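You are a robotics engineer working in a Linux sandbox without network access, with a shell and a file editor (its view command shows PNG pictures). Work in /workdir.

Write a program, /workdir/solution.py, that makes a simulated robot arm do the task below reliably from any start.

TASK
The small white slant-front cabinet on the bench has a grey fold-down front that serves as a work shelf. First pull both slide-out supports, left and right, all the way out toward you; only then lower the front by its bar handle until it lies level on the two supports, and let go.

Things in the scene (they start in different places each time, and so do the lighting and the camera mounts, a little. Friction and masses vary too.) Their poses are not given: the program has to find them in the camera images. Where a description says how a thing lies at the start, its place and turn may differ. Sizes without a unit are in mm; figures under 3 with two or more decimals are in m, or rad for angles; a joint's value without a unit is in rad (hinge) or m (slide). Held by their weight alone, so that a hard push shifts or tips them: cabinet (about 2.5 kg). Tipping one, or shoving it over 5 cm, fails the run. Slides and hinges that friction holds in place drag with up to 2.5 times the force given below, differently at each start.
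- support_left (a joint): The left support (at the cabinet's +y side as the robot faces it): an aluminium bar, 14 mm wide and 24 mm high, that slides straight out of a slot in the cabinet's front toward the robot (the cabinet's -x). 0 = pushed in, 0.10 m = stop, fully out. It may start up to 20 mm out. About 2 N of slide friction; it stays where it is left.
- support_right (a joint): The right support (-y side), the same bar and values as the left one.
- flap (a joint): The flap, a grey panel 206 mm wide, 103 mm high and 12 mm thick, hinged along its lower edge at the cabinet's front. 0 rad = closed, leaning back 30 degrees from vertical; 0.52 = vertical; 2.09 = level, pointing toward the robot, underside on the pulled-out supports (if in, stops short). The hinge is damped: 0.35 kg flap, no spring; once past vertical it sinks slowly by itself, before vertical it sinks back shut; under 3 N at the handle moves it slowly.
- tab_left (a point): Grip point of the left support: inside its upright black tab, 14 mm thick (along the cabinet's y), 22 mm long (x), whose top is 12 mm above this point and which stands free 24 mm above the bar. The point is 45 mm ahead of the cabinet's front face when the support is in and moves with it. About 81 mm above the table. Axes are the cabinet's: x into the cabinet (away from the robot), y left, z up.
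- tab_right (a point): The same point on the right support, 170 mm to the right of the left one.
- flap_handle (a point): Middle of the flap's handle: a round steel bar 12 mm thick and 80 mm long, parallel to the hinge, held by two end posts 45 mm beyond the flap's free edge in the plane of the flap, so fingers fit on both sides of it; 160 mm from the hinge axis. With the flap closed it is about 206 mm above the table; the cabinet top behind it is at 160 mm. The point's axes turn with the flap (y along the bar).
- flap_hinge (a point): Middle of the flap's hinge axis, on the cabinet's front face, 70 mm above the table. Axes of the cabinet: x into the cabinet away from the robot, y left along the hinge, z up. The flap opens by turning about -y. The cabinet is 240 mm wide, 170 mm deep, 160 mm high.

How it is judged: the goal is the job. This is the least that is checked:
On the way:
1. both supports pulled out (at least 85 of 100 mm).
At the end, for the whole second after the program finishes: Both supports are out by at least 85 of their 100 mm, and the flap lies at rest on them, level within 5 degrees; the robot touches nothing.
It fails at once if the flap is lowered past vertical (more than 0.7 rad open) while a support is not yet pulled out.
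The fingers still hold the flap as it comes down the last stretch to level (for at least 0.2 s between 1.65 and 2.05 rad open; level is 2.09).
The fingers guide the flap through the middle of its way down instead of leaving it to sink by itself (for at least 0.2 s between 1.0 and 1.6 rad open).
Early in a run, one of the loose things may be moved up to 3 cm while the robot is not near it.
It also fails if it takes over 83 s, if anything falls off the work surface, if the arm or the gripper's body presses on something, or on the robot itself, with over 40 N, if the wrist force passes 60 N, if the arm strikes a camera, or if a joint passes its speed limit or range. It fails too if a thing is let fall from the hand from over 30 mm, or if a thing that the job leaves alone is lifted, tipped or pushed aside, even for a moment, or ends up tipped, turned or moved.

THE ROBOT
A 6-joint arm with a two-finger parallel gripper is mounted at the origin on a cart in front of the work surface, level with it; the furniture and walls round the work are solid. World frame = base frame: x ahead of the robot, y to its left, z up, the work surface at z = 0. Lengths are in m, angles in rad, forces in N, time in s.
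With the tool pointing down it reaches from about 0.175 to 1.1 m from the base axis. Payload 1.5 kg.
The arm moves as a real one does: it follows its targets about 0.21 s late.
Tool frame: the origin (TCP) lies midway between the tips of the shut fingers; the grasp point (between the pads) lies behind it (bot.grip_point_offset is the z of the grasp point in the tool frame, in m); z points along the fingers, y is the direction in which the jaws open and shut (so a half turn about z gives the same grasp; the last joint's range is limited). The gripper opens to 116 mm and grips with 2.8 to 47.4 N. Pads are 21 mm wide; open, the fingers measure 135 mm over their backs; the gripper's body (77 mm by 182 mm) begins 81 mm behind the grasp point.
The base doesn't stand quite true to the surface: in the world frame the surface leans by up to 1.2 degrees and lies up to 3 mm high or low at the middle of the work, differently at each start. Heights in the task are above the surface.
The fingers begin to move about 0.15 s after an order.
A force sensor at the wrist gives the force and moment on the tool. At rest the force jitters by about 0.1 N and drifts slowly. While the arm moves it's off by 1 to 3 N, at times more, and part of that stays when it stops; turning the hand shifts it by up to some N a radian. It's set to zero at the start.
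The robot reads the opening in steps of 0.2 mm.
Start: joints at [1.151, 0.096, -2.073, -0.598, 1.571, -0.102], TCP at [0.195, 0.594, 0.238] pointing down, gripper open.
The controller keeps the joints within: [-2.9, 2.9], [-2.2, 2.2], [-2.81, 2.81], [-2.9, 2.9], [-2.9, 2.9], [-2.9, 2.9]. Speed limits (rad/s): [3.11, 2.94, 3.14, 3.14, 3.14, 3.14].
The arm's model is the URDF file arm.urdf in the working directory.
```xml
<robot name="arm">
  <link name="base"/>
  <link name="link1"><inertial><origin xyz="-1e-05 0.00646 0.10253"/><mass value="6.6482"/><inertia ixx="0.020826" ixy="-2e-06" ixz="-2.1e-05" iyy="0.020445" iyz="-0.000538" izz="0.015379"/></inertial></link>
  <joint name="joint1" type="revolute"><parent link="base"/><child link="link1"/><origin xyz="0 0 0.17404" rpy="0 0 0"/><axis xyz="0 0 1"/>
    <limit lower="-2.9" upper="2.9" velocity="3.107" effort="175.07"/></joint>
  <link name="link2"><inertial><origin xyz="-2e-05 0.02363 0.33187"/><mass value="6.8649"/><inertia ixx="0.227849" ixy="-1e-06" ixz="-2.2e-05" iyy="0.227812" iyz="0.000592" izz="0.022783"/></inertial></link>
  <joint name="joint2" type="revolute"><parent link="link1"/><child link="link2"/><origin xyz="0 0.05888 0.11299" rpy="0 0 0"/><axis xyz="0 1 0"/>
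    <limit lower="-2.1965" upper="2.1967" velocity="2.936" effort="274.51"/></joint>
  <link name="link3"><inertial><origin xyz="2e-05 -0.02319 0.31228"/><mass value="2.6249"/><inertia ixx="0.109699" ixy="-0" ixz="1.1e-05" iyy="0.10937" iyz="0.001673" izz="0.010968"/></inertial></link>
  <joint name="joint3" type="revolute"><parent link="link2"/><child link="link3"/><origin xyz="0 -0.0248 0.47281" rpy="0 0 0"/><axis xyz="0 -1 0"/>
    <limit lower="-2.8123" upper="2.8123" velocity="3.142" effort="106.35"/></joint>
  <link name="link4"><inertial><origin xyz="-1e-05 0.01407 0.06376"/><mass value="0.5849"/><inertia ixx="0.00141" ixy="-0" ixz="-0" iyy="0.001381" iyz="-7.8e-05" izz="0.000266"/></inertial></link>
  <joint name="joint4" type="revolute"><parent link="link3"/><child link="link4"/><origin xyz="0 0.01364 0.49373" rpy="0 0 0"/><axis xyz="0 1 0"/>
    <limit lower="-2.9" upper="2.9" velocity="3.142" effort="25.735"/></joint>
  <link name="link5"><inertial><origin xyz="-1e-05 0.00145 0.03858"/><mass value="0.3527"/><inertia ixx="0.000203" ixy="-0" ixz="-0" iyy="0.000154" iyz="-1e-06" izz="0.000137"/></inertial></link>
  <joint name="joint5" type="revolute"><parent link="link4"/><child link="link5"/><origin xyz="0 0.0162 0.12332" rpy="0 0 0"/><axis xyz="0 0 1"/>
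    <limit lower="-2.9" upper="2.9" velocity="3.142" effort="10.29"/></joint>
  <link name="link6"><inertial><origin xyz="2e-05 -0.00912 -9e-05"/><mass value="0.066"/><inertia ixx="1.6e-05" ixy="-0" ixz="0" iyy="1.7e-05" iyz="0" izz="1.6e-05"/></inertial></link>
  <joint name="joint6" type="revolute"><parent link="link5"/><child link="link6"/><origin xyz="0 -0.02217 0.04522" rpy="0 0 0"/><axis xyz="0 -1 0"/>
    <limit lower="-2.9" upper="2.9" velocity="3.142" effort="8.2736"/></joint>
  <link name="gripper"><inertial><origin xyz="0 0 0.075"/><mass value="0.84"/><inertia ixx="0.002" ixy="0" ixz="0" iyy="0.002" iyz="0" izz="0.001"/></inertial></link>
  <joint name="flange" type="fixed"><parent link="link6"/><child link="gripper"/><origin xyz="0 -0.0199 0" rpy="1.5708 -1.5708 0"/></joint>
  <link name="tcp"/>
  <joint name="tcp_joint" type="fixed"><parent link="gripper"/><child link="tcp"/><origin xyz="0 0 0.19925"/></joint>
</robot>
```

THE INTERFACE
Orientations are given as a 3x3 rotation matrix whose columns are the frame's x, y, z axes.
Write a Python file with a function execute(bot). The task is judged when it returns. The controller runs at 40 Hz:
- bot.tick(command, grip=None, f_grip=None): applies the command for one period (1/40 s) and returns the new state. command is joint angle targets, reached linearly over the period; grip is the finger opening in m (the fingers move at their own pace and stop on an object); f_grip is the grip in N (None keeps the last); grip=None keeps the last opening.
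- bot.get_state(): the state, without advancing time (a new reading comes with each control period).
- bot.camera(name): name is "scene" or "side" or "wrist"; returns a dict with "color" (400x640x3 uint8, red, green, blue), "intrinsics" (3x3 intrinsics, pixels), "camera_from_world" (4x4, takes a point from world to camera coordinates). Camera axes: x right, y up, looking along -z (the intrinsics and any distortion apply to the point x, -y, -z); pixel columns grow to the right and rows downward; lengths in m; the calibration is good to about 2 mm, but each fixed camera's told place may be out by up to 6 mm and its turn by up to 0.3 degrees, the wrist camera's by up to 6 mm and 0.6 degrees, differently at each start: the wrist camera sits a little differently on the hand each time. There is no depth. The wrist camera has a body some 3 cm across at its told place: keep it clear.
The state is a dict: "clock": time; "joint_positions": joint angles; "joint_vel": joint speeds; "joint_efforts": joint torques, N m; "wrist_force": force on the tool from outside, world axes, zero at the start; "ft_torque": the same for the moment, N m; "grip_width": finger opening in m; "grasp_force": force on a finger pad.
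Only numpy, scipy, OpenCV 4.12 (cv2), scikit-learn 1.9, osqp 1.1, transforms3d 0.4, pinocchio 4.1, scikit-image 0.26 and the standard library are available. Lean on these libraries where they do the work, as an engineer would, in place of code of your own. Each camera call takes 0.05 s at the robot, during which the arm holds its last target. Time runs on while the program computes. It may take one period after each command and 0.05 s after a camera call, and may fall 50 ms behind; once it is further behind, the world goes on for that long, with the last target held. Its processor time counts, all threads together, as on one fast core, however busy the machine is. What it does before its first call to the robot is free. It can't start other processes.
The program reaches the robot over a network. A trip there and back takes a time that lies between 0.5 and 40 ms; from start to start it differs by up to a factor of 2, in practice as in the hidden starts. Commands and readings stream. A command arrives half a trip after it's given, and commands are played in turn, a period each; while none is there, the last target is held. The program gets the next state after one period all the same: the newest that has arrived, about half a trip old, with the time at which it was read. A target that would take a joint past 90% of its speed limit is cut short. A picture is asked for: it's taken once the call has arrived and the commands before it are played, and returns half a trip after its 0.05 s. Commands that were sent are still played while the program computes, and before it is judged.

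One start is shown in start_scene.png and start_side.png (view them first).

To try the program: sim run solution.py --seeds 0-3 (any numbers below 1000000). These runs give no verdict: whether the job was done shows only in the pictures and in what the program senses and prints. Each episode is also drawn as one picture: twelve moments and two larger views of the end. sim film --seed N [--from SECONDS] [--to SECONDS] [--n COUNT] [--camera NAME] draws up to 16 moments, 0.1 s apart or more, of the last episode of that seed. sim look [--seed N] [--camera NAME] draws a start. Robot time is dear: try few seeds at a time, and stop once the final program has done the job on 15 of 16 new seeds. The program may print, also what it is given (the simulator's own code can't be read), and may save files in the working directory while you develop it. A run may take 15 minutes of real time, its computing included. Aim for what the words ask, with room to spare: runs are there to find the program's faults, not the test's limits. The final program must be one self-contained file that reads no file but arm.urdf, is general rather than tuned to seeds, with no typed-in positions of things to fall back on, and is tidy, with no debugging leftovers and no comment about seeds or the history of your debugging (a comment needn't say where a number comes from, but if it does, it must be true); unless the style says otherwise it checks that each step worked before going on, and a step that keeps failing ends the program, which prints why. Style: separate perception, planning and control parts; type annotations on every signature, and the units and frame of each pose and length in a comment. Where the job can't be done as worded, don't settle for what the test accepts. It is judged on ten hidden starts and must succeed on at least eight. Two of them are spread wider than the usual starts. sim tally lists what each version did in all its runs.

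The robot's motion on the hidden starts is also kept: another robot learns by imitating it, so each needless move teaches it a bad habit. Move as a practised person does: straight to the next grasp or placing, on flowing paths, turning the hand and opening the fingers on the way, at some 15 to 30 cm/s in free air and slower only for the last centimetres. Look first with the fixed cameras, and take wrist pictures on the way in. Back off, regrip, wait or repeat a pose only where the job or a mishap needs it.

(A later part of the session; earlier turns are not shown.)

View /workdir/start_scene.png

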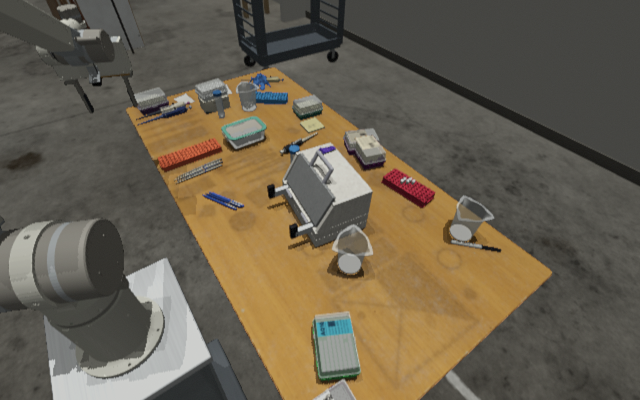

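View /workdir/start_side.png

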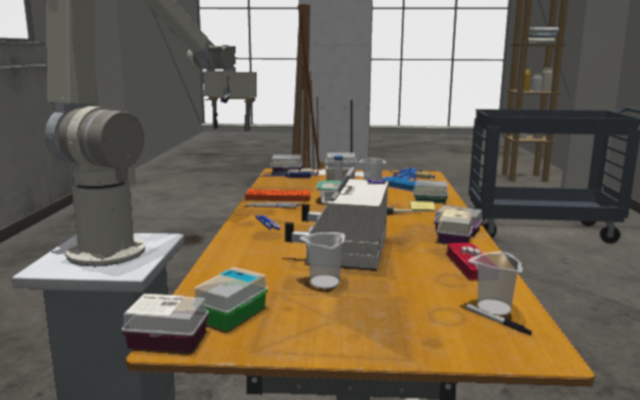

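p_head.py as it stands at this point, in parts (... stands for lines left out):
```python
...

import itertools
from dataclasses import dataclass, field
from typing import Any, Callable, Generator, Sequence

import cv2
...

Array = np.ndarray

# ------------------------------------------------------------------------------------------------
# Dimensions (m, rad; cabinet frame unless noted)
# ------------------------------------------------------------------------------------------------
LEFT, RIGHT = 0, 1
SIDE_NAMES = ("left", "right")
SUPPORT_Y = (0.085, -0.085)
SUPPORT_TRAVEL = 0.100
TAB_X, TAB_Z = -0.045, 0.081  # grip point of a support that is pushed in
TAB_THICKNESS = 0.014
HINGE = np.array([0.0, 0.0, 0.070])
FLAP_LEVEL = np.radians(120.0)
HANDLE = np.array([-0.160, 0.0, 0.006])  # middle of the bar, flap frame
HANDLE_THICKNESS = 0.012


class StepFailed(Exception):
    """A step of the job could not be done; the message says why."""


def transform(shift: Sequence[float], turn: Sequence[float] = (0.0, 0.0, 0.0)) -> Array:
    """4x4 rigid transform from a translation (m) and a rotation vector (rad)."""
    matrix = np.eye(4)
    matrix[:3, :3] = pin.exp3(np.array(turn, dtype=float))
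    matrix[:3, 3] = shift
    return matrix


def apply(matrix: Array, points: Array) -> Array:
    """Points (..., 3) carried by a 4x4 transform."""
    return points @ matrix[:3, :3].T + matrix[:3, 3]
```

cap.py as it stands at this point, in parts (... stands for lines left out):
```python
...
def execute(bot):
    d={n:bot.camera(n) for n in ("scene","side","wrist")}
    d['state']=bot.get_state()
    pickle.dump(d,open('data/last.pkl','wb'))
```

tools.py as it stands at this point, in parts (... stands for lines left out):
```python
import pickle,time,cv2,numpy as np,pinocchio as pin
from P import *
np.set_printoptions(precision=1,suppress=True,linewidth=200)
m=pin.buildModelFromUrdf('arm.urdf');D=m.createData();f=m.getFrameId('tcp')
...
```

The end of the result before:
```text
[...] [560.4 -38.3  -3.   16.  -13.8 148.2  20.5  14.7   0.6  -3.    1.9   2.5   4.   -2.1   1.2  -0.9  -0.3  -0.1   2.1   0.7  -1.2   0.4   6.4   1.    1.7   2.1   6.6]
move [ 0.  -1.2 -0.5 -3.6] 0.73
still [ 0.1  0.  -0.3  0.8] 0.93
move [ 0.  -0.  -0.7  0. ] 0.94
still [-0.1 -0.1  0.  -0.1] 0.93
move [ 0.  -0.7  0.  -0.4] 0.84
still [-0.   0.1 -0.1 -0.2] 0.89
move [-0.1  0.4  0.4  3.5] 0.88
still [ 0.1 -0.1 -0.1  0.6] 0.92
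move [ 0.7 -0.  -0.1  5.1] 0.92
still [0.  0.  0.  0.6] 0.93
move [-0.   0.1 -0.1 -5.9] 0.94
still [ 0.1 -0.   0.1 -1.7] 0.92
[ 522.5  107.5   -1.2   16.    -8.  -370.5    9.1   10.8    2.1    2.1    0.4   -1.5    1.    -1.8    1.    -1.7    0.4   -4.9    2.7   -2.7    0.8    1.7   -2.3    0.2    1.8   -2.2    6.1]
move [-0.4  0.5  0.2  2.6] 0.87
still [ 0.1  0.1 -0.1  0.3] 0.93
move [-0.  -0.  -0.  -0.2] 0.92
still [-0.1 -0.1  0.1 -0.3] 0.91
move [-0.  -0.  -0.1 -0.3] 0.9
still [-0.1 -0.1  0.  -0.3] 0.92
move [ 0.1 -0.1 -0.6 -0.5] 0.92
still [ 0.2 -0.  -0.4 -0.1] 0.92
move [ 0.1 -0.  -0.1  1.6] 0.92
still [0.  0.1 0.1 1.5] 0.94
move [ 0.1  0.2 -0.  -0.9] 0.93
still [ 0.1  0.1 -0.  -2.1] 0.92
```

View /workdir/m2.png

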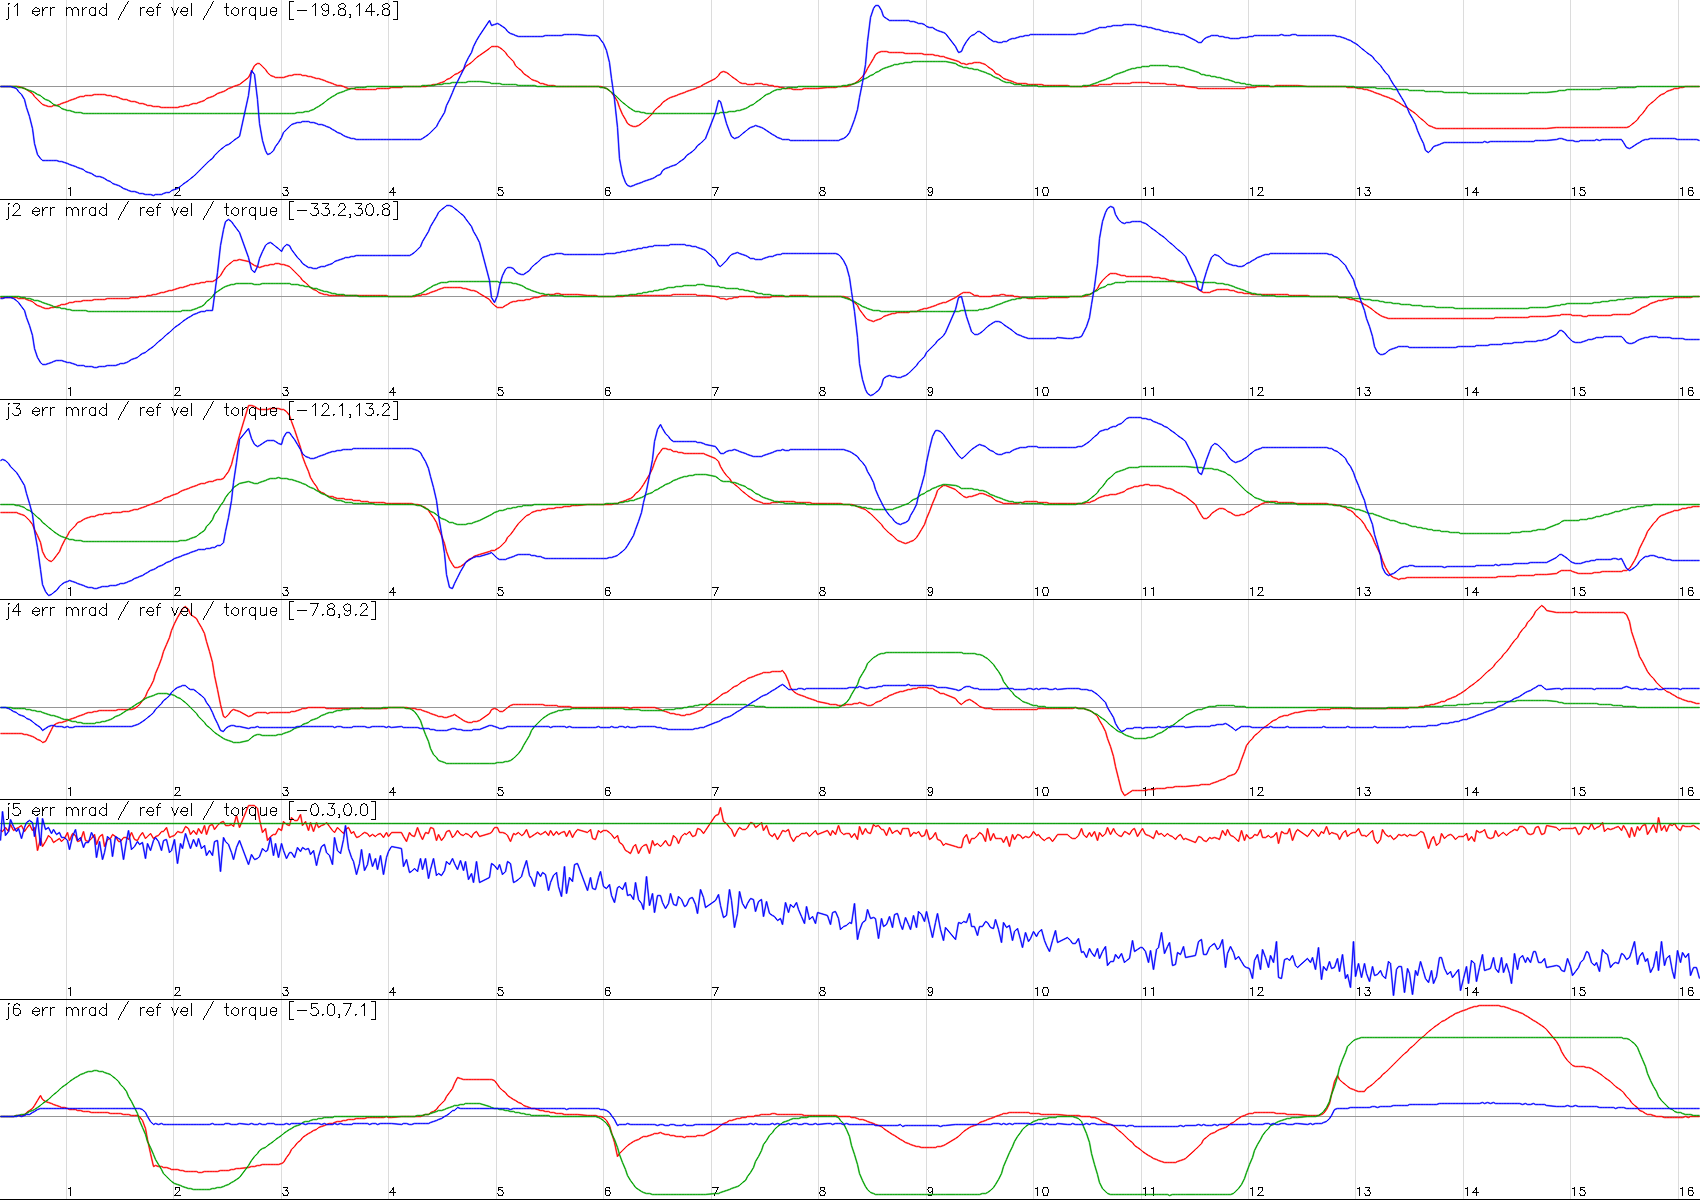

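```bash
cd /workdir; python - <<'E'
s=open('p_perc.py').read()
a=s.index('def build_model');b=s.index('MODEL = build_model()')
s=s[:a]+'''def build_model() -> list[Solid]:
    """The cabinet (m; cabinet and flap frames) and the shut gripper (m, tool frame).

    Things with rounded edges are a little under their true size, as they appear in a picture.
    """
    profile = [(0.0, 0.0045), (0.170, 0.0045), (0.170, 0.160), (0.053, 0.160), (0.0, 0.070)]
    ring = HANDLE_THICKNESS / 2 * np.exp(1j * np.linspace(0.0, 2 * np.pi, 12, endpoint=False))
    solids = [
        Solid(BODY, np.array([(x, y, z) for x, z in profile for y in (-0.1195, 0.1195)])),
        Solid(FLAP, box((-0.1135, -0.0123), (-0.1025, 0.1025), (0.0, 0.0117))),
        Solid(FLAP, HANDLE + np.array([(c.real, y, c.imag) for c in ring for y in (-0.04, 0.04)]), "round"),
        Solid(PALM, box((-0.040, 0.040), (-0.100, 0.100), (-0.170, -0.130)), "mask"),
    ]
    for part, y in zip((LEFT_SUPPORT, RIGHT_SUPPORT), SUPPORT_Y):
        tab = box((TAB_X - 0.0095, TAB_X + 0.0095), (y - 0.0066, y + 0.0066), (0.0475, 0.093))
        solids.append(Solid(part, tab, "black", 0.004))
        solids.append(Solid(part, box((TAB_X + 0.0095, 0.110), (y - 0.007, y + 0.007), (0.048, 0.0698))))
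    for part, sign in ((FINGER_A, 1.0), (FINGER_B, -1.0)):
        pad = box((-0.0097, 0.0097), (sign * 0.0002, sign * 0.0029), (-0.0496, 0.0))
        finger = np.vstack([box((-0.009, 0.009), (sign * 0.004, sign * 0.013), (0.002,)),
                            box((-0.009, 0.009), (sign * 0.004, sign * 0.022), (-0.090,))])
        carriage = box((-0.014, 0.014), (sign * 0.004, sign * 0.055), (-0.110, -0.080))
        solids += [Solid(part, pad, "black", 0.0025), Solid(part, finger, "mask"), Solid(part, carriage, "mask")]
    return solids


'''+s[b:]
s=s.replace('''parts: Sequence[int], prior: Array, covariance: Array,
        reaches''','''parts: Sequence[int], start: Array, prior: Array, covariance: Array,
        reaches''').replace("= prior.copy(), np.linalg.inv","= start.copy(), np.linalg.inv")
s=s.replace("    for reach in reaches:","    for count, reach in enumerate(reaches, 1):").replace('''            yield
        vector += np.linalg.solve(information, pull)
''','''        vector += np.linalg.solve(information, pull)
        if count % 3 == 0:
            yield
''')
s=s.replace("# Layout of the estimated","# The longer computations are generators that yield where the control loop may send a command.\n#\n# Layout of the estimated")
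s+='''class Tracker:
    """Holds the estimate of the cabinet and of the cameras' errors, and updates it from pictures."""

    MATCH = 0.55  # share of edge points that must agree with a picture
    REACHES = (8, 6, 5, 4, 3, 3, 2, 2)  # pixels

    def __init__(self) -> None:
        self.vector = np.zeros(len(PRIOR_SIGMA))
        self.vector[[OUT_LEFT, OUT_RIGHT]] = START_OUT
        self.covariance = np.diag(PRIOR_SIGMA ** 2)

    @property
    def cabinet(self) -> Cabinet:
        """The cabinet as now estimated."""
        return Cabinet(self.vector.copy())

    def expect(self, index: int, value: float, sigma: float) -> None:
        """Note that the robot has moved a joint of the cabinet to about a value (m or rad)."""
        self.vector[index] = value
        self.covariance[index, index] += sigma ** 2

    def calibrate_wrist(self, view: View) -> Generator[None, None, bool]:
        """Find how the wrist camera sits on the hand from where it sees the finger pads."""
        steps = np.linspace(-0.011, 0.011, 19)  # m, optical frame
        shifts = box(steps, steps, steps[::3])
        scores = shift_scores(view, edge_maps(view, 3.0), view.outline(self.vector, FINGER_PARTS), shifts)
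        start = self.vector.copy()
        start[CAMERA_ERROR["wrist"]][:3] += shifts[scores.argmax()]
        vector, covariance = yield from fit([view], FINGER_PARTS, start, self.vector, self.covariance, (3, 3, 2, 2))
        if agreement(view, vector, FINGER_PARTS) < self.MATCH:
            return False
        self.vector, self.covariance = vector, covariance
        return True

    def locate(self, views: Sequence[View]) -> Generator[None, None, bool]:
        """Find the cabinet anywhere in the first view, and fit it to all the views."""
        maps = edge_maps(views[0], 4.0)
        for place in places_from_tabs(views[0]):
            guess = self.vector.copy()
            guess[[X, Y, YAW]] = place
            if (yield from self.refine(views, (yield from search(views[0], maps, guess)))):
                return True
        return False

    def follow(self, views: Sequence[View], may_have_moved: bool) -> Generator[None, None, bool]:
        """Find the cabinet again near where it was last seen."""
        if not may_have_moved and (yield from self.refine(views, self.vector)):
            return True
        start = yield from search(views[0], edge_maps(views[0], 6.0), self.vector)
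        return (yield from self.refine(views, start))

    def refine(self, views: Sequence[View], start: Array) -> Generator[None, None, bool]:
        """Fit from a starting vector, and keep the result if the first view agrees with it."""
        loose = self.covariance.copy()
        loose[[X, Y, Z, YAW], [X, Y, Z, YAW]] += np.square([0.02, 0.02, 0.001, 0.1])  # m, m, m, rad
        vector, covariance = yield from fit(views, CABINET_PARTS, start, start, loose, self.REACHES)
        if (len(views[0].outline(vector, CABINET_PARTS).points) < FEWEST_POINTS
                or agreement(views[0], vector, CABINET_PARTS) < self.MATCH):
            return False
        self.vector, self.covariance = vector, covariance
        return True

    def find_tab(self, view: View, side: int) -> Generator[None, None, bool]:
        """Confirm that a tab is where it is thought to be, or else look for it along its slide."""
        parts = (LEFT_SUPPORT + side,)
        if agreement(view, self.vector, parts, black_only=True) >= self.MATCH:
            return True
        best_score, best = 0.0, self.vector
        for count, out in enumerate(np.linspace(0.0, SUPPORT_TRAVEL, 68), 1):
            vector = self.vector.copy()
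            vector[OUT_LEFT + side] = out
            score = agreement(view, vector, parts, black_only=True)
            if score > best_score:
                best_score, best = score, vector
            if count % 10 == 0:
                yield
        return best_score >= self.MATCH and (yield from self.refine([view], best))


'''
a=s.index('def search(');b=s.index('def guesses_from_tabs')
s=s[:a]+'''def shift_scores(view: View, maps: Array, outline: Outline, shifts: Array) -> Array:
    """How well (0 to 1) an outline lies on the edge maps after each shift (m, optical frame)."""
    normals = outline.normals[::2]
    directions = np.rint(np.arctan2(normals[:, 1], normals[:, 0]) * 8 / np.pi).astype(int) % 8
    pixels = np.rint(view.project(outline.seen[::2] + shifts[:, None])).astype(int)
    rows, columns = pixels[..., 1].clip(0, maps.shape[1] - 1), pixels[..., 0].clip(0, maps.shape[2] - 1)
    return maps[directions, rows, columns].mean(1)


def search(view: View, maps: Array, guess: Array) -> Generator[None, None, Array]:
    """The vector with the best of a grid of places and yaws of the cabinet round a guess."""
    steps = np.linspace(-0.040, 0.040, 21)  # m, world
    shifts = box(steps, steps, (0.0,))
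    seen_shifts = shifts @ view.corrected(guess)[:3, :3].T
    best_score, best = 0.0, guess
    for count, turn in enumerate(np.linspace(-0.2, 0.2, 9), 1):
        vector = guess.copy()
        vector[YAW] += turn
        outline = view.outline(vector, CABINET_PARTS)
        if len(outline.points) >= FEWEST_POINTS:
            scores = shift_scores(view, maps, outline, seen_shifts)
            if scores.max() > best_score:
                vector[:3] += shifts[scores.argmax()]
                best_score, best = scores.max(), vector
        if count % 3 == 0:
            yield
    return best


'''+s[b:]
s=s.replace('''def guesses_from_tabs(view: View) -> list[Array]:
    """Estimated vectors for the pairs of dark spots that could be the two tabs, darkest first."""''','''def places_from_tabs(view: View) -> list[Array]:
    """The cabinet's x, y (m, world) and yaw (rad) for each pair of tab-like spots, darkest first."""''')
a=s.index('            vector = np.zeros(len(PRIOR_SIGMA))\n            vector[[X, Y]]');b=s.index('class Tracker')
s=s[:a]+'''            place = np.r_[middle + (START_OUT - TAB_X) * inward, np.arctan2(inward[1], inward[0])]
            ranked.append((value[rows[[left, right]], columns[[left, right]]].max(), place))
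    return [place for _, place in sorted(ranked, key=lambda pair: pair[0])]


'''+s[b:]
s+='''# ------------------------------------------------------------------------------------------------
# Planning: the hand's path is a sum of smooth strokes that overlap in time
# ------------------------------------------------------------------------------------------------
FREE_SPEED = 0.28  # m/s
CONTACT_SPEED = 0.10  # m/s
TURN_SPEED = 1.6  # rad/s
RAMP = 0.45  # s to get up to speed
HOVER = 0.045  # m above a grasp pose, where the finger tips are clear of what is to be grasped
HANDLE_DEPTH = 0.005  # m that the handle sits behind the grasp point, as it rolls between the pads
UP = np.array([0.0, 0.0, 1.0, 0.0])


@dataclass
class Stroke:
    """A movement that starts and ends at rest."""
    shape: Callable[[float], Array]  # share done (0 to 1) -> change of the hand pose (m, rad; world)
    start: float  # s
    duration: float  # s

    def offset(self, time: float) -> Array:
        """Change of the hand pose (m, rad; world) at a time (s); the speed rises and falls as a cosine."""
        ramp = min(RAMP, self.duration / 2)
        since = np.clip(time - self.start, 0.0, self.duration) - np.array([0.0, self.duration - ramp])
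        ramping = since.clip(0.0, ramp)
        covered = (ramping - ramp / np.pi * np.sin(np.pi * ramping / ramp)) / 2 + (since - ramp).clip(0.0)
        return self.shape((covered[0] - covered[1]) / (self.duration - ramp))


def stroke_duration(length: float, speed: float, turn: float = 0.0) -> float:
    """Time (s) for a stroke of a length (m) and turn (rad) that keeps within a speed (m/s)."""
    cruise = max(length / speed, abs(turn) / TURN_SPEED, 0.03)
    return cruise + RAMP if cruise > RAMP else 2 * float(np.sqrt(cruise * RAMP))


@dataclass
class Path:
    """The hand's pose (m, rad; world) over time; strokes may be added while it is being followed."""
    origin: Array
    time: float = 0.0  # s
    strokes: list[Stroke] = field(default_factory=list)

    def pose(self, time: float = np.inf) -> Array:
        """Hand pose (m, rad; world) at a time (s); by default where the path ends."""
        return self.origin + sum(stroke.offset(time) for stroke in self.strokes)

    def remaining(self) -> float:
        """Time (s) until the last stroke ends."""
        return max([0.0] + [stroke.start + stroke.duration - self.time for stroke in self.strokes])

    def advance(self, period: float) -> Array:
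        """Move on by a period (s) and return the hand pose (m, rad; world)."""
        self.time += period
        for stroke in [s for s in self.strokes if s.start + s.duration <= self.time]:
            self.origin = self.origin + stroke.shape(1.0)
            self.strokes.remove(stroke)
        return self.pose(self.time)

    def stop_at(self, pose: Array) -> None:
        """Drop all strokes and stay at a hand pose (m, rad; world)."""
        self.origin, self.strokes = pose, []

    def shift(self, change: Array, speed: float, overlap: float = np.inf) -> None:
        """Add a straight stroke (m, rad; world) that starts up to overlap (s) before the others end."""
        duration = stroke_duration(float(np.linalg.norm(change[:3])), speed, change[3])
        start = self.time + max(0.0, self.remaining() - overlap)
        self.strokes.append(Stroke(lambda share: share * change, start, duration))


class Planner:
    """Lays out the strokes of the job for a cabinet as estimated."""

    def __init__(self, path: Path, grasp_offset: float) -> None:
        self.path = path
        self.grasp_offset = grasp_offset  # m, z of the grasp point in the tool frame

    def tab_grasp(self, cabinet: Cabinet, side: int) -> Array:
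        """Hand pose (m, rad; world) on a tab, with the jaws across its thickness."""
        return np.r_[cabinet.tab(side, cabinet.out(side)), cabinet.yaw] + self.grasp_offset * UP

    def handle_grasp(self, cabinet: Cabinet) -> Array:
        """Hand pose (m, rad; world) on the shut flap's handle, with the jaws across the bar."""
        return np.r_[cabinet.handle(0.0), cabinet.yaw + np.pi / 2] + (self.grasp_offset - HANDLE_DEPTH) * UP

    def travel(self, grasp: Array) -> None:
        """Go to above a grasp pose (m, rad; world), gaining height early and losing it late."""
        change = grasp + HOVER * UP - self.path.pose()
        climb = change * UP
        if change[2] > 0:
            self.path.shift(climb, FREE_SPEED)
            self.path.shift(change - climb, FREE_SPEED, overlap=self.path.remaining() - 0.28)
        else:
            self.path.shift(change - climb, FREE_SPEED)
            self.path.shift(climb, 0.7 * FREE_SPEED, overlap=0.8)

    def descend(self, grasp: Array) -> None:
        """Line up with a freshly measured grasp pose (m, rad; world) and go down to it."""
        change = grasp - self.path.pose()
        self.path.shift(change - change * UP, 0.7 * FREE_SPEED)
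        self.path.shift(change * UP, 1.3 * CONTACT_SPEED, overlap=0.38)

    def pull(self, cabinet: Cabinet, side: int) -> None:
        """Draw the held support along its slide to the stop."""
        change = cabinet.tab(side, SUPPORT_TRAVEL) - cabinet.tab(side, cabinet.out(side))
        self.path.shift(np.r_[change, 0.0], CONTACT_SPEED)

    def swing(self, cabinet: Cabinet) -> None:
        """Carry the held handle round the hinge from shut to level; the bar turns between the pads."""
        shut = cabinet.handle(0.0)
        duration = stroke_duration(float(np.linalg.norm(HANDLE)) * FLAP_LEVEL, CONTACT_SPEED)
        self.path.strokes.append(Stroke(lambda share: np.r_[cabinet.handle(share * FLAP_LEVEL) - shut, 0.0],
                                        self.path.time, duration))

    def rise(self, height: float) -> None:
        """Lift the hand straight up by a height (m)."""
        self.path.shift(height * UP, FREE_SPEED)


# ------------------------------------------------------------------------------------------------
# Control: follows the path, works the gripper, watches the force and takes the pictures
# ------------------------------------------------------------------------------------------------
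PERIOD = 1 / 40  # s
ARM_LAG = 0.21  # s
OPENING = 0.040  # m between the pads when they hold nothing
FORCE_LIMIT = 30.0  # N at the wrist
JOINT_RANGE = np.array([2.9, 2.19, 2.81, 2.9, 2.9, 2.9]) - 0.05  # rad, either way
JOINT_DRAG = np.array([0.0032, 0.0030, 0.0042, 0.0036, 0.0, 0.0])  # rad that friction holds a joint back
SERVO_TRIM_SPEED = 0.3  # rad/s; the servos work off that drag only while all joints are slower
SERVO_TRIM_TIME = 0.18  # s, time constant with which they do so
FLIP = np.diag([1.0, -1.0, -1.0, 1.0])  # half a turn about x


class Kinematics:
    """Forward and inverse kinematics of the arm."""

    def __init__(self) -> None:
        self.model = pin.buildModelFromUrdf("arm.urdf")
        self.data = self.model.createData()
        self.tool = self.model.getFrameId("tcp")

    def forward(self, joints: Array) -> Array:
        """World from tool (4x4, m) at the joint angles (rad)."""
        pin.framesForwardKinematics(self.model, self.data, joints)
        return self.data.oMf[self.tool].homogeneous.copy()

    def inverse(self, pose: Array, joints: Array) -> Array:
        """Joint angles (rad) for a hand pose (m, rad; world), by Newton steps from nearby angles."""
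        goal = transform(pose[:3], (0.0, 0.0, pose[3])) @ FLIP
        for _ in range(8):
            now = self.forward(joints)
            error = np.r_[goal[:3, 3] - now[:3, 3], pin.log3(goal[:3, :3] @ now[:3, :3].T)]
            if np.abs(error).max() < 1e-6 and (np.abs(joints) < JOINT_RANGE).all():
                return joints
            jacobian = pin.computeFrameJacobian(self.model, self.data, joints, self.tool, pin.LOCAL_WORLD_ALIGNED)
            joints = joints + np.linalg.solve(jacobian, error)
        raise StepFailed("the path leaves the arm's reach")


class Robot:
    """Streams the path to the arm, one period at a time."""

    def __init__(self, bot: Any) -> None:
        self.bot = bot
        self.kinematics = Kinematics()
        self.state = bot.get_state()
        self.joints = np.array(self.state["joint_positions"])  # rad, where the path now wants them
        self.path = Path(self.hand_pose())
        self.opening, self.grip_force = OPENING, 10.0  # m, N
        self.direction = np.zeros(6)  # -1 to 1, the way each joint last moved
        self.trimmed = np.zeros(6)  # -1 to 1, the share of its drag that each servo has worked off
        # Optical from tool (4x4, m) as told, read while the arm is still at rest.
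        self.wrist_mount = FLIP @ bot.camera("wrist")["camera_from_world"] @ self.kinematics.forward(self.joints)

    def hand_pose(self) -> Array:
        """The measured hand pose (m, rad; world)."""
        tool = self.kinematics.forward(self.state["joint_positions"])
        return np.r_[tool[:3, 3], np.arctan2(tool[1, 0], tool[0, 0])]

    def view(self, name: str) -> View:
        """Take a picture."""
        shot = self.bot.camera(name)
        optical_from_world = FLIP @ shot["camera_from_world"]
        if name == "wrist":
            tool = np.linalg.inv(optical_from_world) @ self.wrist_mount
        else:
            tool = self.kinematics.forward(self.state["joint_positions"])
        return View(name, shot["color"].astype(np.float32) / 255, shot["intrinsics"], optical_from_world,
                    tool, self.state["grip_width"])

    def friction_lead(self, step: Array) -> Array:
        """What to add to the joint targets (rad), after a step (rad), to make up for the joints' drag."""
        reversal = 0.0007  # rad of travel over which friction builds up
        self.direction = np.clip(self.direction + step / reversal, -1.0, 1.0)
        if np.abs(step).max() < SERVO_TRIM_SPEED * PERIOD:
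            self.trimmed += (self.direction - self.trimmed) * PERIOD / SERVO_TRIM_TIME
        return JOINT_DRAG * (self.direction - self.trimmed)

    def tick(self) -> None:
        """Send the next point of the path."""
        joints = self.kinematics.inverse(self.path.advance(PERIOD), self.joints)
        command = joints + self.friction_lead(joints - self.joints)
        self.joints = joints
        self.state = self.bot.tick(command, grip=self.opening, f_grip=self.grip_force)

    def holds(self, thickness: float) -> bool:
        """Whether the fingers press on something of a thickness (m)."""
        return abs(self.state["grip_width"] - thickness) < 0.004 and self.state["grasp_force"] > 1.0

    def follow(self, until: float = 0.0, held: float | None = None) -> None:
        """Follow the path until a time (s) is left, watching the force and a held thing's thickness (m)."""
        while self.path.remaining() > until:
            self.tick()
            if np.linalg.norm(self.state["wrist_force"]) > FORCE_LIMIT:
                raise StepFailed("the hand met too much resistance")
            if held is not None and self.state["grip_width"] < held / 2:
                raise StepFailed("it slipped out of the fingers")

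    def wait(self, duration: float) -> None:
        """Let a time (s) pass."""
        for _ in range(round(duration / PERIOD)):
            self.tick()

    def meanwhile(self, work: Generator[None, None, bool]) -> bool:
        """Run a computation in slices, keeping the arm on its path in between; returns its result."""
        while True:
            try:
                next(work)
            except StopIteration as done:
                return done.value
            if self.path.strokes:
                self.tick()

    def grip(self, thickness: float, force: float) -> None:
        """Shut the fingers with a force (N) on a thing of a thickness (m)."""
        self.opening, self.grip_force = 0.0, force
        for _ in range(round(1.5 / PERIOD)):
            self.tick()
            if self.holds(thickness) and self.state["grasp_force"] > force / 2:
                return
        raise StepFailed(f"the fingers shut to {1000 * self.state['grip_width']:.0f} mm "
                         f"instead of {1000 * thickness:.0f} mm")

    def release(self) -> None:
        """Open the fingers; returns as soon as they are clear of what they held."""
        clear = min(self.state["grip_width"] + 0.002, OPENING - 0.005)  # m
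        self.opening = OPENING
        for _ in range(round(1.5 / PERIOD)):
            self.tick()
            if self.state["grip_width"] > clear:
                return
        raise StepFailed("the fingers do not open")


# ------------------------------------------------------------------------------------------------
# The job
# ------------------------------------------------------------------------------------------------
TRIES = 3
TAB_GRIP, HANDLE_GRIP = 15.0, 10.0  # N
LOOK_AHEAD = 0.55  # s before the hand is above a grasp at which the wrist picture is taken
FULLY_OUT = 0.095  # m
LEVEL_TOLERANCE = np.radians(3.0)


class Job:
    """The steps of the job, each checked before the next."""

    def __init__(self, bot: Any) -> None:
        self.robot = Robot(bot)
        self.planner = Planner(self.robot.path, bot.grip_point_offset)
        self.tracker = Tracker()
        self.seen_close = False  # whether the wrist camera's last sight of the cabinet still holds

    def run(self) -> None:
        """Do the whole job."""
        self.attempt("finding the cabinet", self.survey)
        self.attempt("calibrating the wrist camera", self.calibrate)
        pushed_in = [LEFT, RIGHT]
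        for _ in range(TRIES):
            for side in pushed_in:
                self.attempt(f"pulling out the {SIDE_NAMES[side]} support", partial(self.pull_support, side))
            self.attempt("checking the supports", partial(self.approach, self.planner.handle_grasp, (LEFT, RIGHT)))
            pushed_in = self.supports_not_out()
            if not pushed_in:
                break
        else:
            raise StepFailed(f"the {SIDE_NAMES[pushed_in[0]]} support does not come all the way out")
        self.attempt("lowering the flap", self.lower_flap)
        self.attempt("checking the result", self.inspect)

    def attempt(self, name: str, step: Callable[[], None]) -> None:
        """Do a step; after a failure let go, get clear and try again, a few times at most."""
        for _ in range(TRIES):
            try:
                step()
                return
            except StepFailed as failure:
                print(f"{name}: {failure}")
                self.get_clear()
        raise StepFailed(f"{name} failed {TRIES} times")

    def get_clear(self) -> None:
        """After a mishap: if the hand is down on the cabinet, stop, let go and lift it off."""
        if self.engaged:
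            self.robot.path.stop_at(self.robot.path.pose(self.robot.path.time))
            self.robot.path.shift(self.robot.hand_pose() - self.robot.path.pose(), FREE_SPEED)
            self.let_go()
            self.planner.rise(HOVER)
        self.robot.wait(self.robot.path.remaining() + ARM_LAG)
        self.seen_close = False

    def supports_not_out(self) -> list[int]:
        """The supports that were last seen short of their stops."""
        return [side for side in (LEFT, RIGHT) if self.tracker.cabinet.out(side) < FULLY_OUT]

    def survey(self) -> None:
        """Find the cabinet with the fixed cameras."""
        if not self.robot.meanwhile(self.tracker.locate([self.robot.view("scene"), self.robot.view("side")])):
            raise StepFailed("the fixed cameras do not show the cabinet")

    def calibrate(self) -> None:
        """Find how the wrist camera sits on the hand."""
        if not self.robot.meanwhile(self.tracker.calibrate_wrist(self.robot.view("wrist"))):
            raise StepFailed("the wrist camera does not show the finger pads")

    def approach(self, grasp: Callable[[Cabinet], Array], tabs: Sequence[int]) -> None:
        """Head for a grasp pose (m, rad; world) and on the way measure the cabinet and the given tabs."""
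        self.planner.travel(grasp(self.tracker.cabinet))
        self.robot.follow(until=LOOK_AHEAD)
        view = self.robot.view("wrist")
        if not self.robot.meanwhile(self.tracker.follow([view], may_have_moved=not self.seen_close)):
            raise StepFailed("the wrist camera does not show the cabinet with its flap shut")
        self.seen_close = True
        for side in tabs:
            if not self.robot.meanwhile(self.tracker.find_tab(view, side)):
                raise StepFailed(f"the wrist camera does not show the {SIDE_NAMES[side]} tab")

    def take_hold(self, grasp: Array, thickness: float, force: float) -> None:
        """Go down to a grasp pose (m, rad; world) and grip a thing of a thickness (m) with a force (N)."""
        self.engaged = True
        self.planner.descend(grasp)
        self.robot.follow()
        self.robot.grip(thickness, force)

    def let_go(self) -> None:
        """Release what the fingers hold."""
        self.robot.release()
        self.engaged = False

    def pull_support(self, side: int) -> None:
        """Take a support by its tab and draw it out to the stop."""
        grasp = partial(self.planner.tab_grasp, side=side)
        self.approach(grasp, (side,))
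        self.take_hold(grasp(self.tracker.cabinet), TAB_THICKNESS, TAB_GRIP)
        self.planner.pull(self.tracker.cabinet, side)
        self.tracker.expect(OUT_LEFT + side, SUPPORT_TRAVEL, 0.02)
        self.robot.follow(held=TAB_THICKNESS)
        self.robot.wait(ARM_LAG / 2)
        self.let_go()

    def lower_flap(self) -> None:
        """Take the handle, guide the flap down onto the supports, let go and lift the hand away."""
        if not self.seen_close:
            self.approach(self.planner.handle_grasp, (LEFT, RIGHT))
        if self.supports_not_out():
            raise StepFailed("a support is not out")
        self.take_hold(self.planner.handle_grasp(self.tracker.cabinet), HANDLE_THICKNESS, HANDLE_GRIP)
        self.planner.swing(self.tracker.cabinet)
        self.robot.follow(held=HANDLE_THICKNESS)
        self.robot.wait(ARM_LAG)
        self.let_go()
        self.planner.rise(1.5 * HOVER)
        self.robot.follow()

    def inspect(self) -> None:
        """Check with all cameras that the flap lies level on supports that are out."""
        self.tracker.expect(ANGLE, FLAP_LEVEL, 0.1)
        views = [self.robot.view(name) for name in ("wrist", "scene", "side")]
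        if (not self.robot.meanwhile(self.tracker.follow(views, may_have_moved=False))
                or max(agreement(view, self.tracker.vector, (FLAP,)) for view in views) < Tracker.MATCH):
            raise StepFailed("the cameras do not show the flap lying on the supports")
        cabinet, tilt = self.tracker.cabinet, FLAP_LEVEL - self.tracker.vector[ANGLE]
        summary = (f"the supports are out by {1000 * cabinet.out(LEFT):.1f} and {1000 * cabinet.out(RIGHT):.1f} mm "
                   f"and the flap is {np.degrees(tilt):.1f} degrees from level")
        if abs(tilt) > LEVEL_TOLERANCE or self.supports_not_out():
            raise StepFailed(summary)
        print(f"Done: {summary}.")


def execute(bot: Any) -> None:
    """Entry point: do the job, or print why it was given up."""
    cv2.setNumThreads(1)
    try:
        Job(bot).run()
    except StepFailed as failure:
        print(f"Stopped: {failure}.")
'''
s=s.replace("""cabinet still holds
""","""cabinet still holds
        self.engaged = False  # whether the fingers are down round a tab or the handle
""")
h=open('p_head.py').read().replace("from typing","from functools import partial\nfrom typing")
open('solution.py','w').write(h+s)
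E
cat > dbg_tail.py <<'E'

import pickle
_execute=execute
def execute(bot):
    log=[];looks=[]
    np.set_printoptions(precision=1,suppress=True,linewidth=200)
    t0=Robot.tick
    def tick(self):
        t0(self);log.append((self.joints,self.state))
    Robot.tick=tick
    r0=Tracker.refine
    def refine(self,views,start):
        ok=yield from r0(self,views,start)
        looks.append((views,self.vector.copy(),ok,log[-1][1]['clock'] if log else 0));return ok
    Tracker.refine=refine
    _execute(bot)
    out=[([(v.name,(v.image*255+.5).astype(np.uint8),v.intrinsics,v.optical_from_world,v.world_from_tool,v.opening) for v in V],x,ok,t) for V,x,ok,t in looks]
    pickle.dump((log,out),open('data/last.pkl','wb'))
E
cat > an.py <<'E'
import sys
from tools import *
from plot import plot
from scipy.signal import lsim
s=sys.argv[1];log,looks=pickle.load(open(f'data/r{s}.pkl','rb'));I=[]
for V,x,ok,t in looks:
    V=[View(v[0],v[1].astype(np.float32)/255,*v[2:]) for v in V]
    print(f'  {t:5.1f}',ok,x[:9]*1e3,[round(agreement(v,x,CABINET_PARTS),2) for v in V],'tabs',[round(agreement(V[0],x,(p,),True),2) for p in(1,2)],'flap',[round(agreement(v,x,(3,)),2) for v in V],len(V[0].outline(x,CABINET_PARTS).points))
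    I+=[draw(v,x,CABINET_PARTS,1,(640,400)) if v.name=='wrist' else draw(v,x,CABINET_PARTS,2,(320,200)) for v in V]
grid(I,3)
t=np.array([l[1]['clock'] for l in log]);c=Cabinet(looks[min(1,len(looks)-1)][1]);F=np.linalg.inv(c.frame())
U=apply(F,np.array([fk(l[0])[:3,3] for l in log]));Q=apply(F,np.array([fk(l[1]['joint_positions'])[:3,3] for l in log]))
W=np.array([l[1]['wrist_force'] for l in log])@F[:3,:3].T
print('  cam',x[21:]*1e3,'Fmax',np.abs(W).max(0))
tt=np.arange(t[0],t[-1],.005)
R=np.array([np.interp(t-.048,tt,lsim(([1],[.078**2,.165,1]),np.interp(tt,np.c_[t[1:]-.0249,t[1:]].ravel(),np.c_[U[:-1,j],U[1:,j]].ravel())-U[0,j],tt-tt[0])[1])+U[0,j] for j in range(3)]).T
plot(t,[('pos',Q.clip(-.3,.3)*1e3),('speed',np.r_[0,np.linalg.norm(np.diff(Q,axis=0),axis=1)/np.diff(t).clip(1e-3)]*100),('err',(Q-R)*1e3),('force',W),('grip',[(min(l[1]['grip_width']*1e3,45),l[1]['grasp_force']) for l in log]),('qd',[l[1]['joint_vel'].clip(-.6,.6) for l in log])])
E
sed -i 's/from P import/from solution import/' tools.py
cat > go.sh <<'E'
cat solution.py dbg_tail.py > dbg.py
for s in "$@"; do rm -f data/last.pkl; sim run dbg.py --seeds $s | grep -v '^1 run'; mv data/last.pkl data/r$s.pkl; OMP_NUM_THREADS=1 python an.py $s; done
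E
sh go.sh 2
```

View /workdir/m2.png

View /workdir/m.png

```text
seed 2: ran (23.91 s, 0.21 s of it while the program computed)
  peaks (forces smoothed over 0.04 s; joint_speed as a share of its limit): {'wrist_N': 10.54, 'joint_speed': 0.41}
  printed:
    Done: the supports are out by 97.1 and 97.7 mm and the flap is -0.2 degrees from level.
seed 2 drawn, picture: /workdir/pics/film_15_2.png
    0.0 True [558.5 -35.1  -1.3  17.9 -14.  146.5  20.3  14.1  -0.1] [0.84, 0.89] tabs [1.0, 1.0] flap [0.56, 0.79] 428
    3.0 True [560.  -39.6  -2.5  15.7 -13.6 142.5  20.   14.2  -0.2] [0.89] tabs [1.0, 0.93] flap [0.84] 277
    6.9 True [559.8 -40.   -1.5  15.  -12.4 140.3  99.   14.1   0.3] [0.87] tabs [0.75, 0.9] flap [0.65] 224
   11.1 False [559.8 -40.   -1.5  15.  -12.4 140.3  99.  100.    0.3] [0.38] tabs [0.07, 0.4] flap [0.27] 347
   11.2 True [550.8 -42.4  -1.7  16.2 -13.5 137.1  98.1  84.8   0.8] [0.93] tabs [1.0, 0.85] flap [0.92] 351
   12.5 True [549.8 -44.2  -2.4  16.5 -13.7 125.6  97.4  84.    0.9] [0.87] tabs [1.0, 0.89] flap [0.77] 299
   16.1 True [550.8 -42.3  -1.6  16.6 -14.  137.5  97.4  98.3   0.9] [0.91] tabs [0.96, 0.91] flap [0.83] 349
   22.3 True [ 548.7  -42.5   -1.    17.4  -13.8  141.2   97.1   97.7 2097.3] [0.79, 0.87, 0.9] tabs [0.79, 0.78] flap [0.87, 0.77, 0.93] 191
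  cam [ 0.   5.   1.7 -3.7  3.9  4.8] Fmax [18.6  8.  10.2]
```

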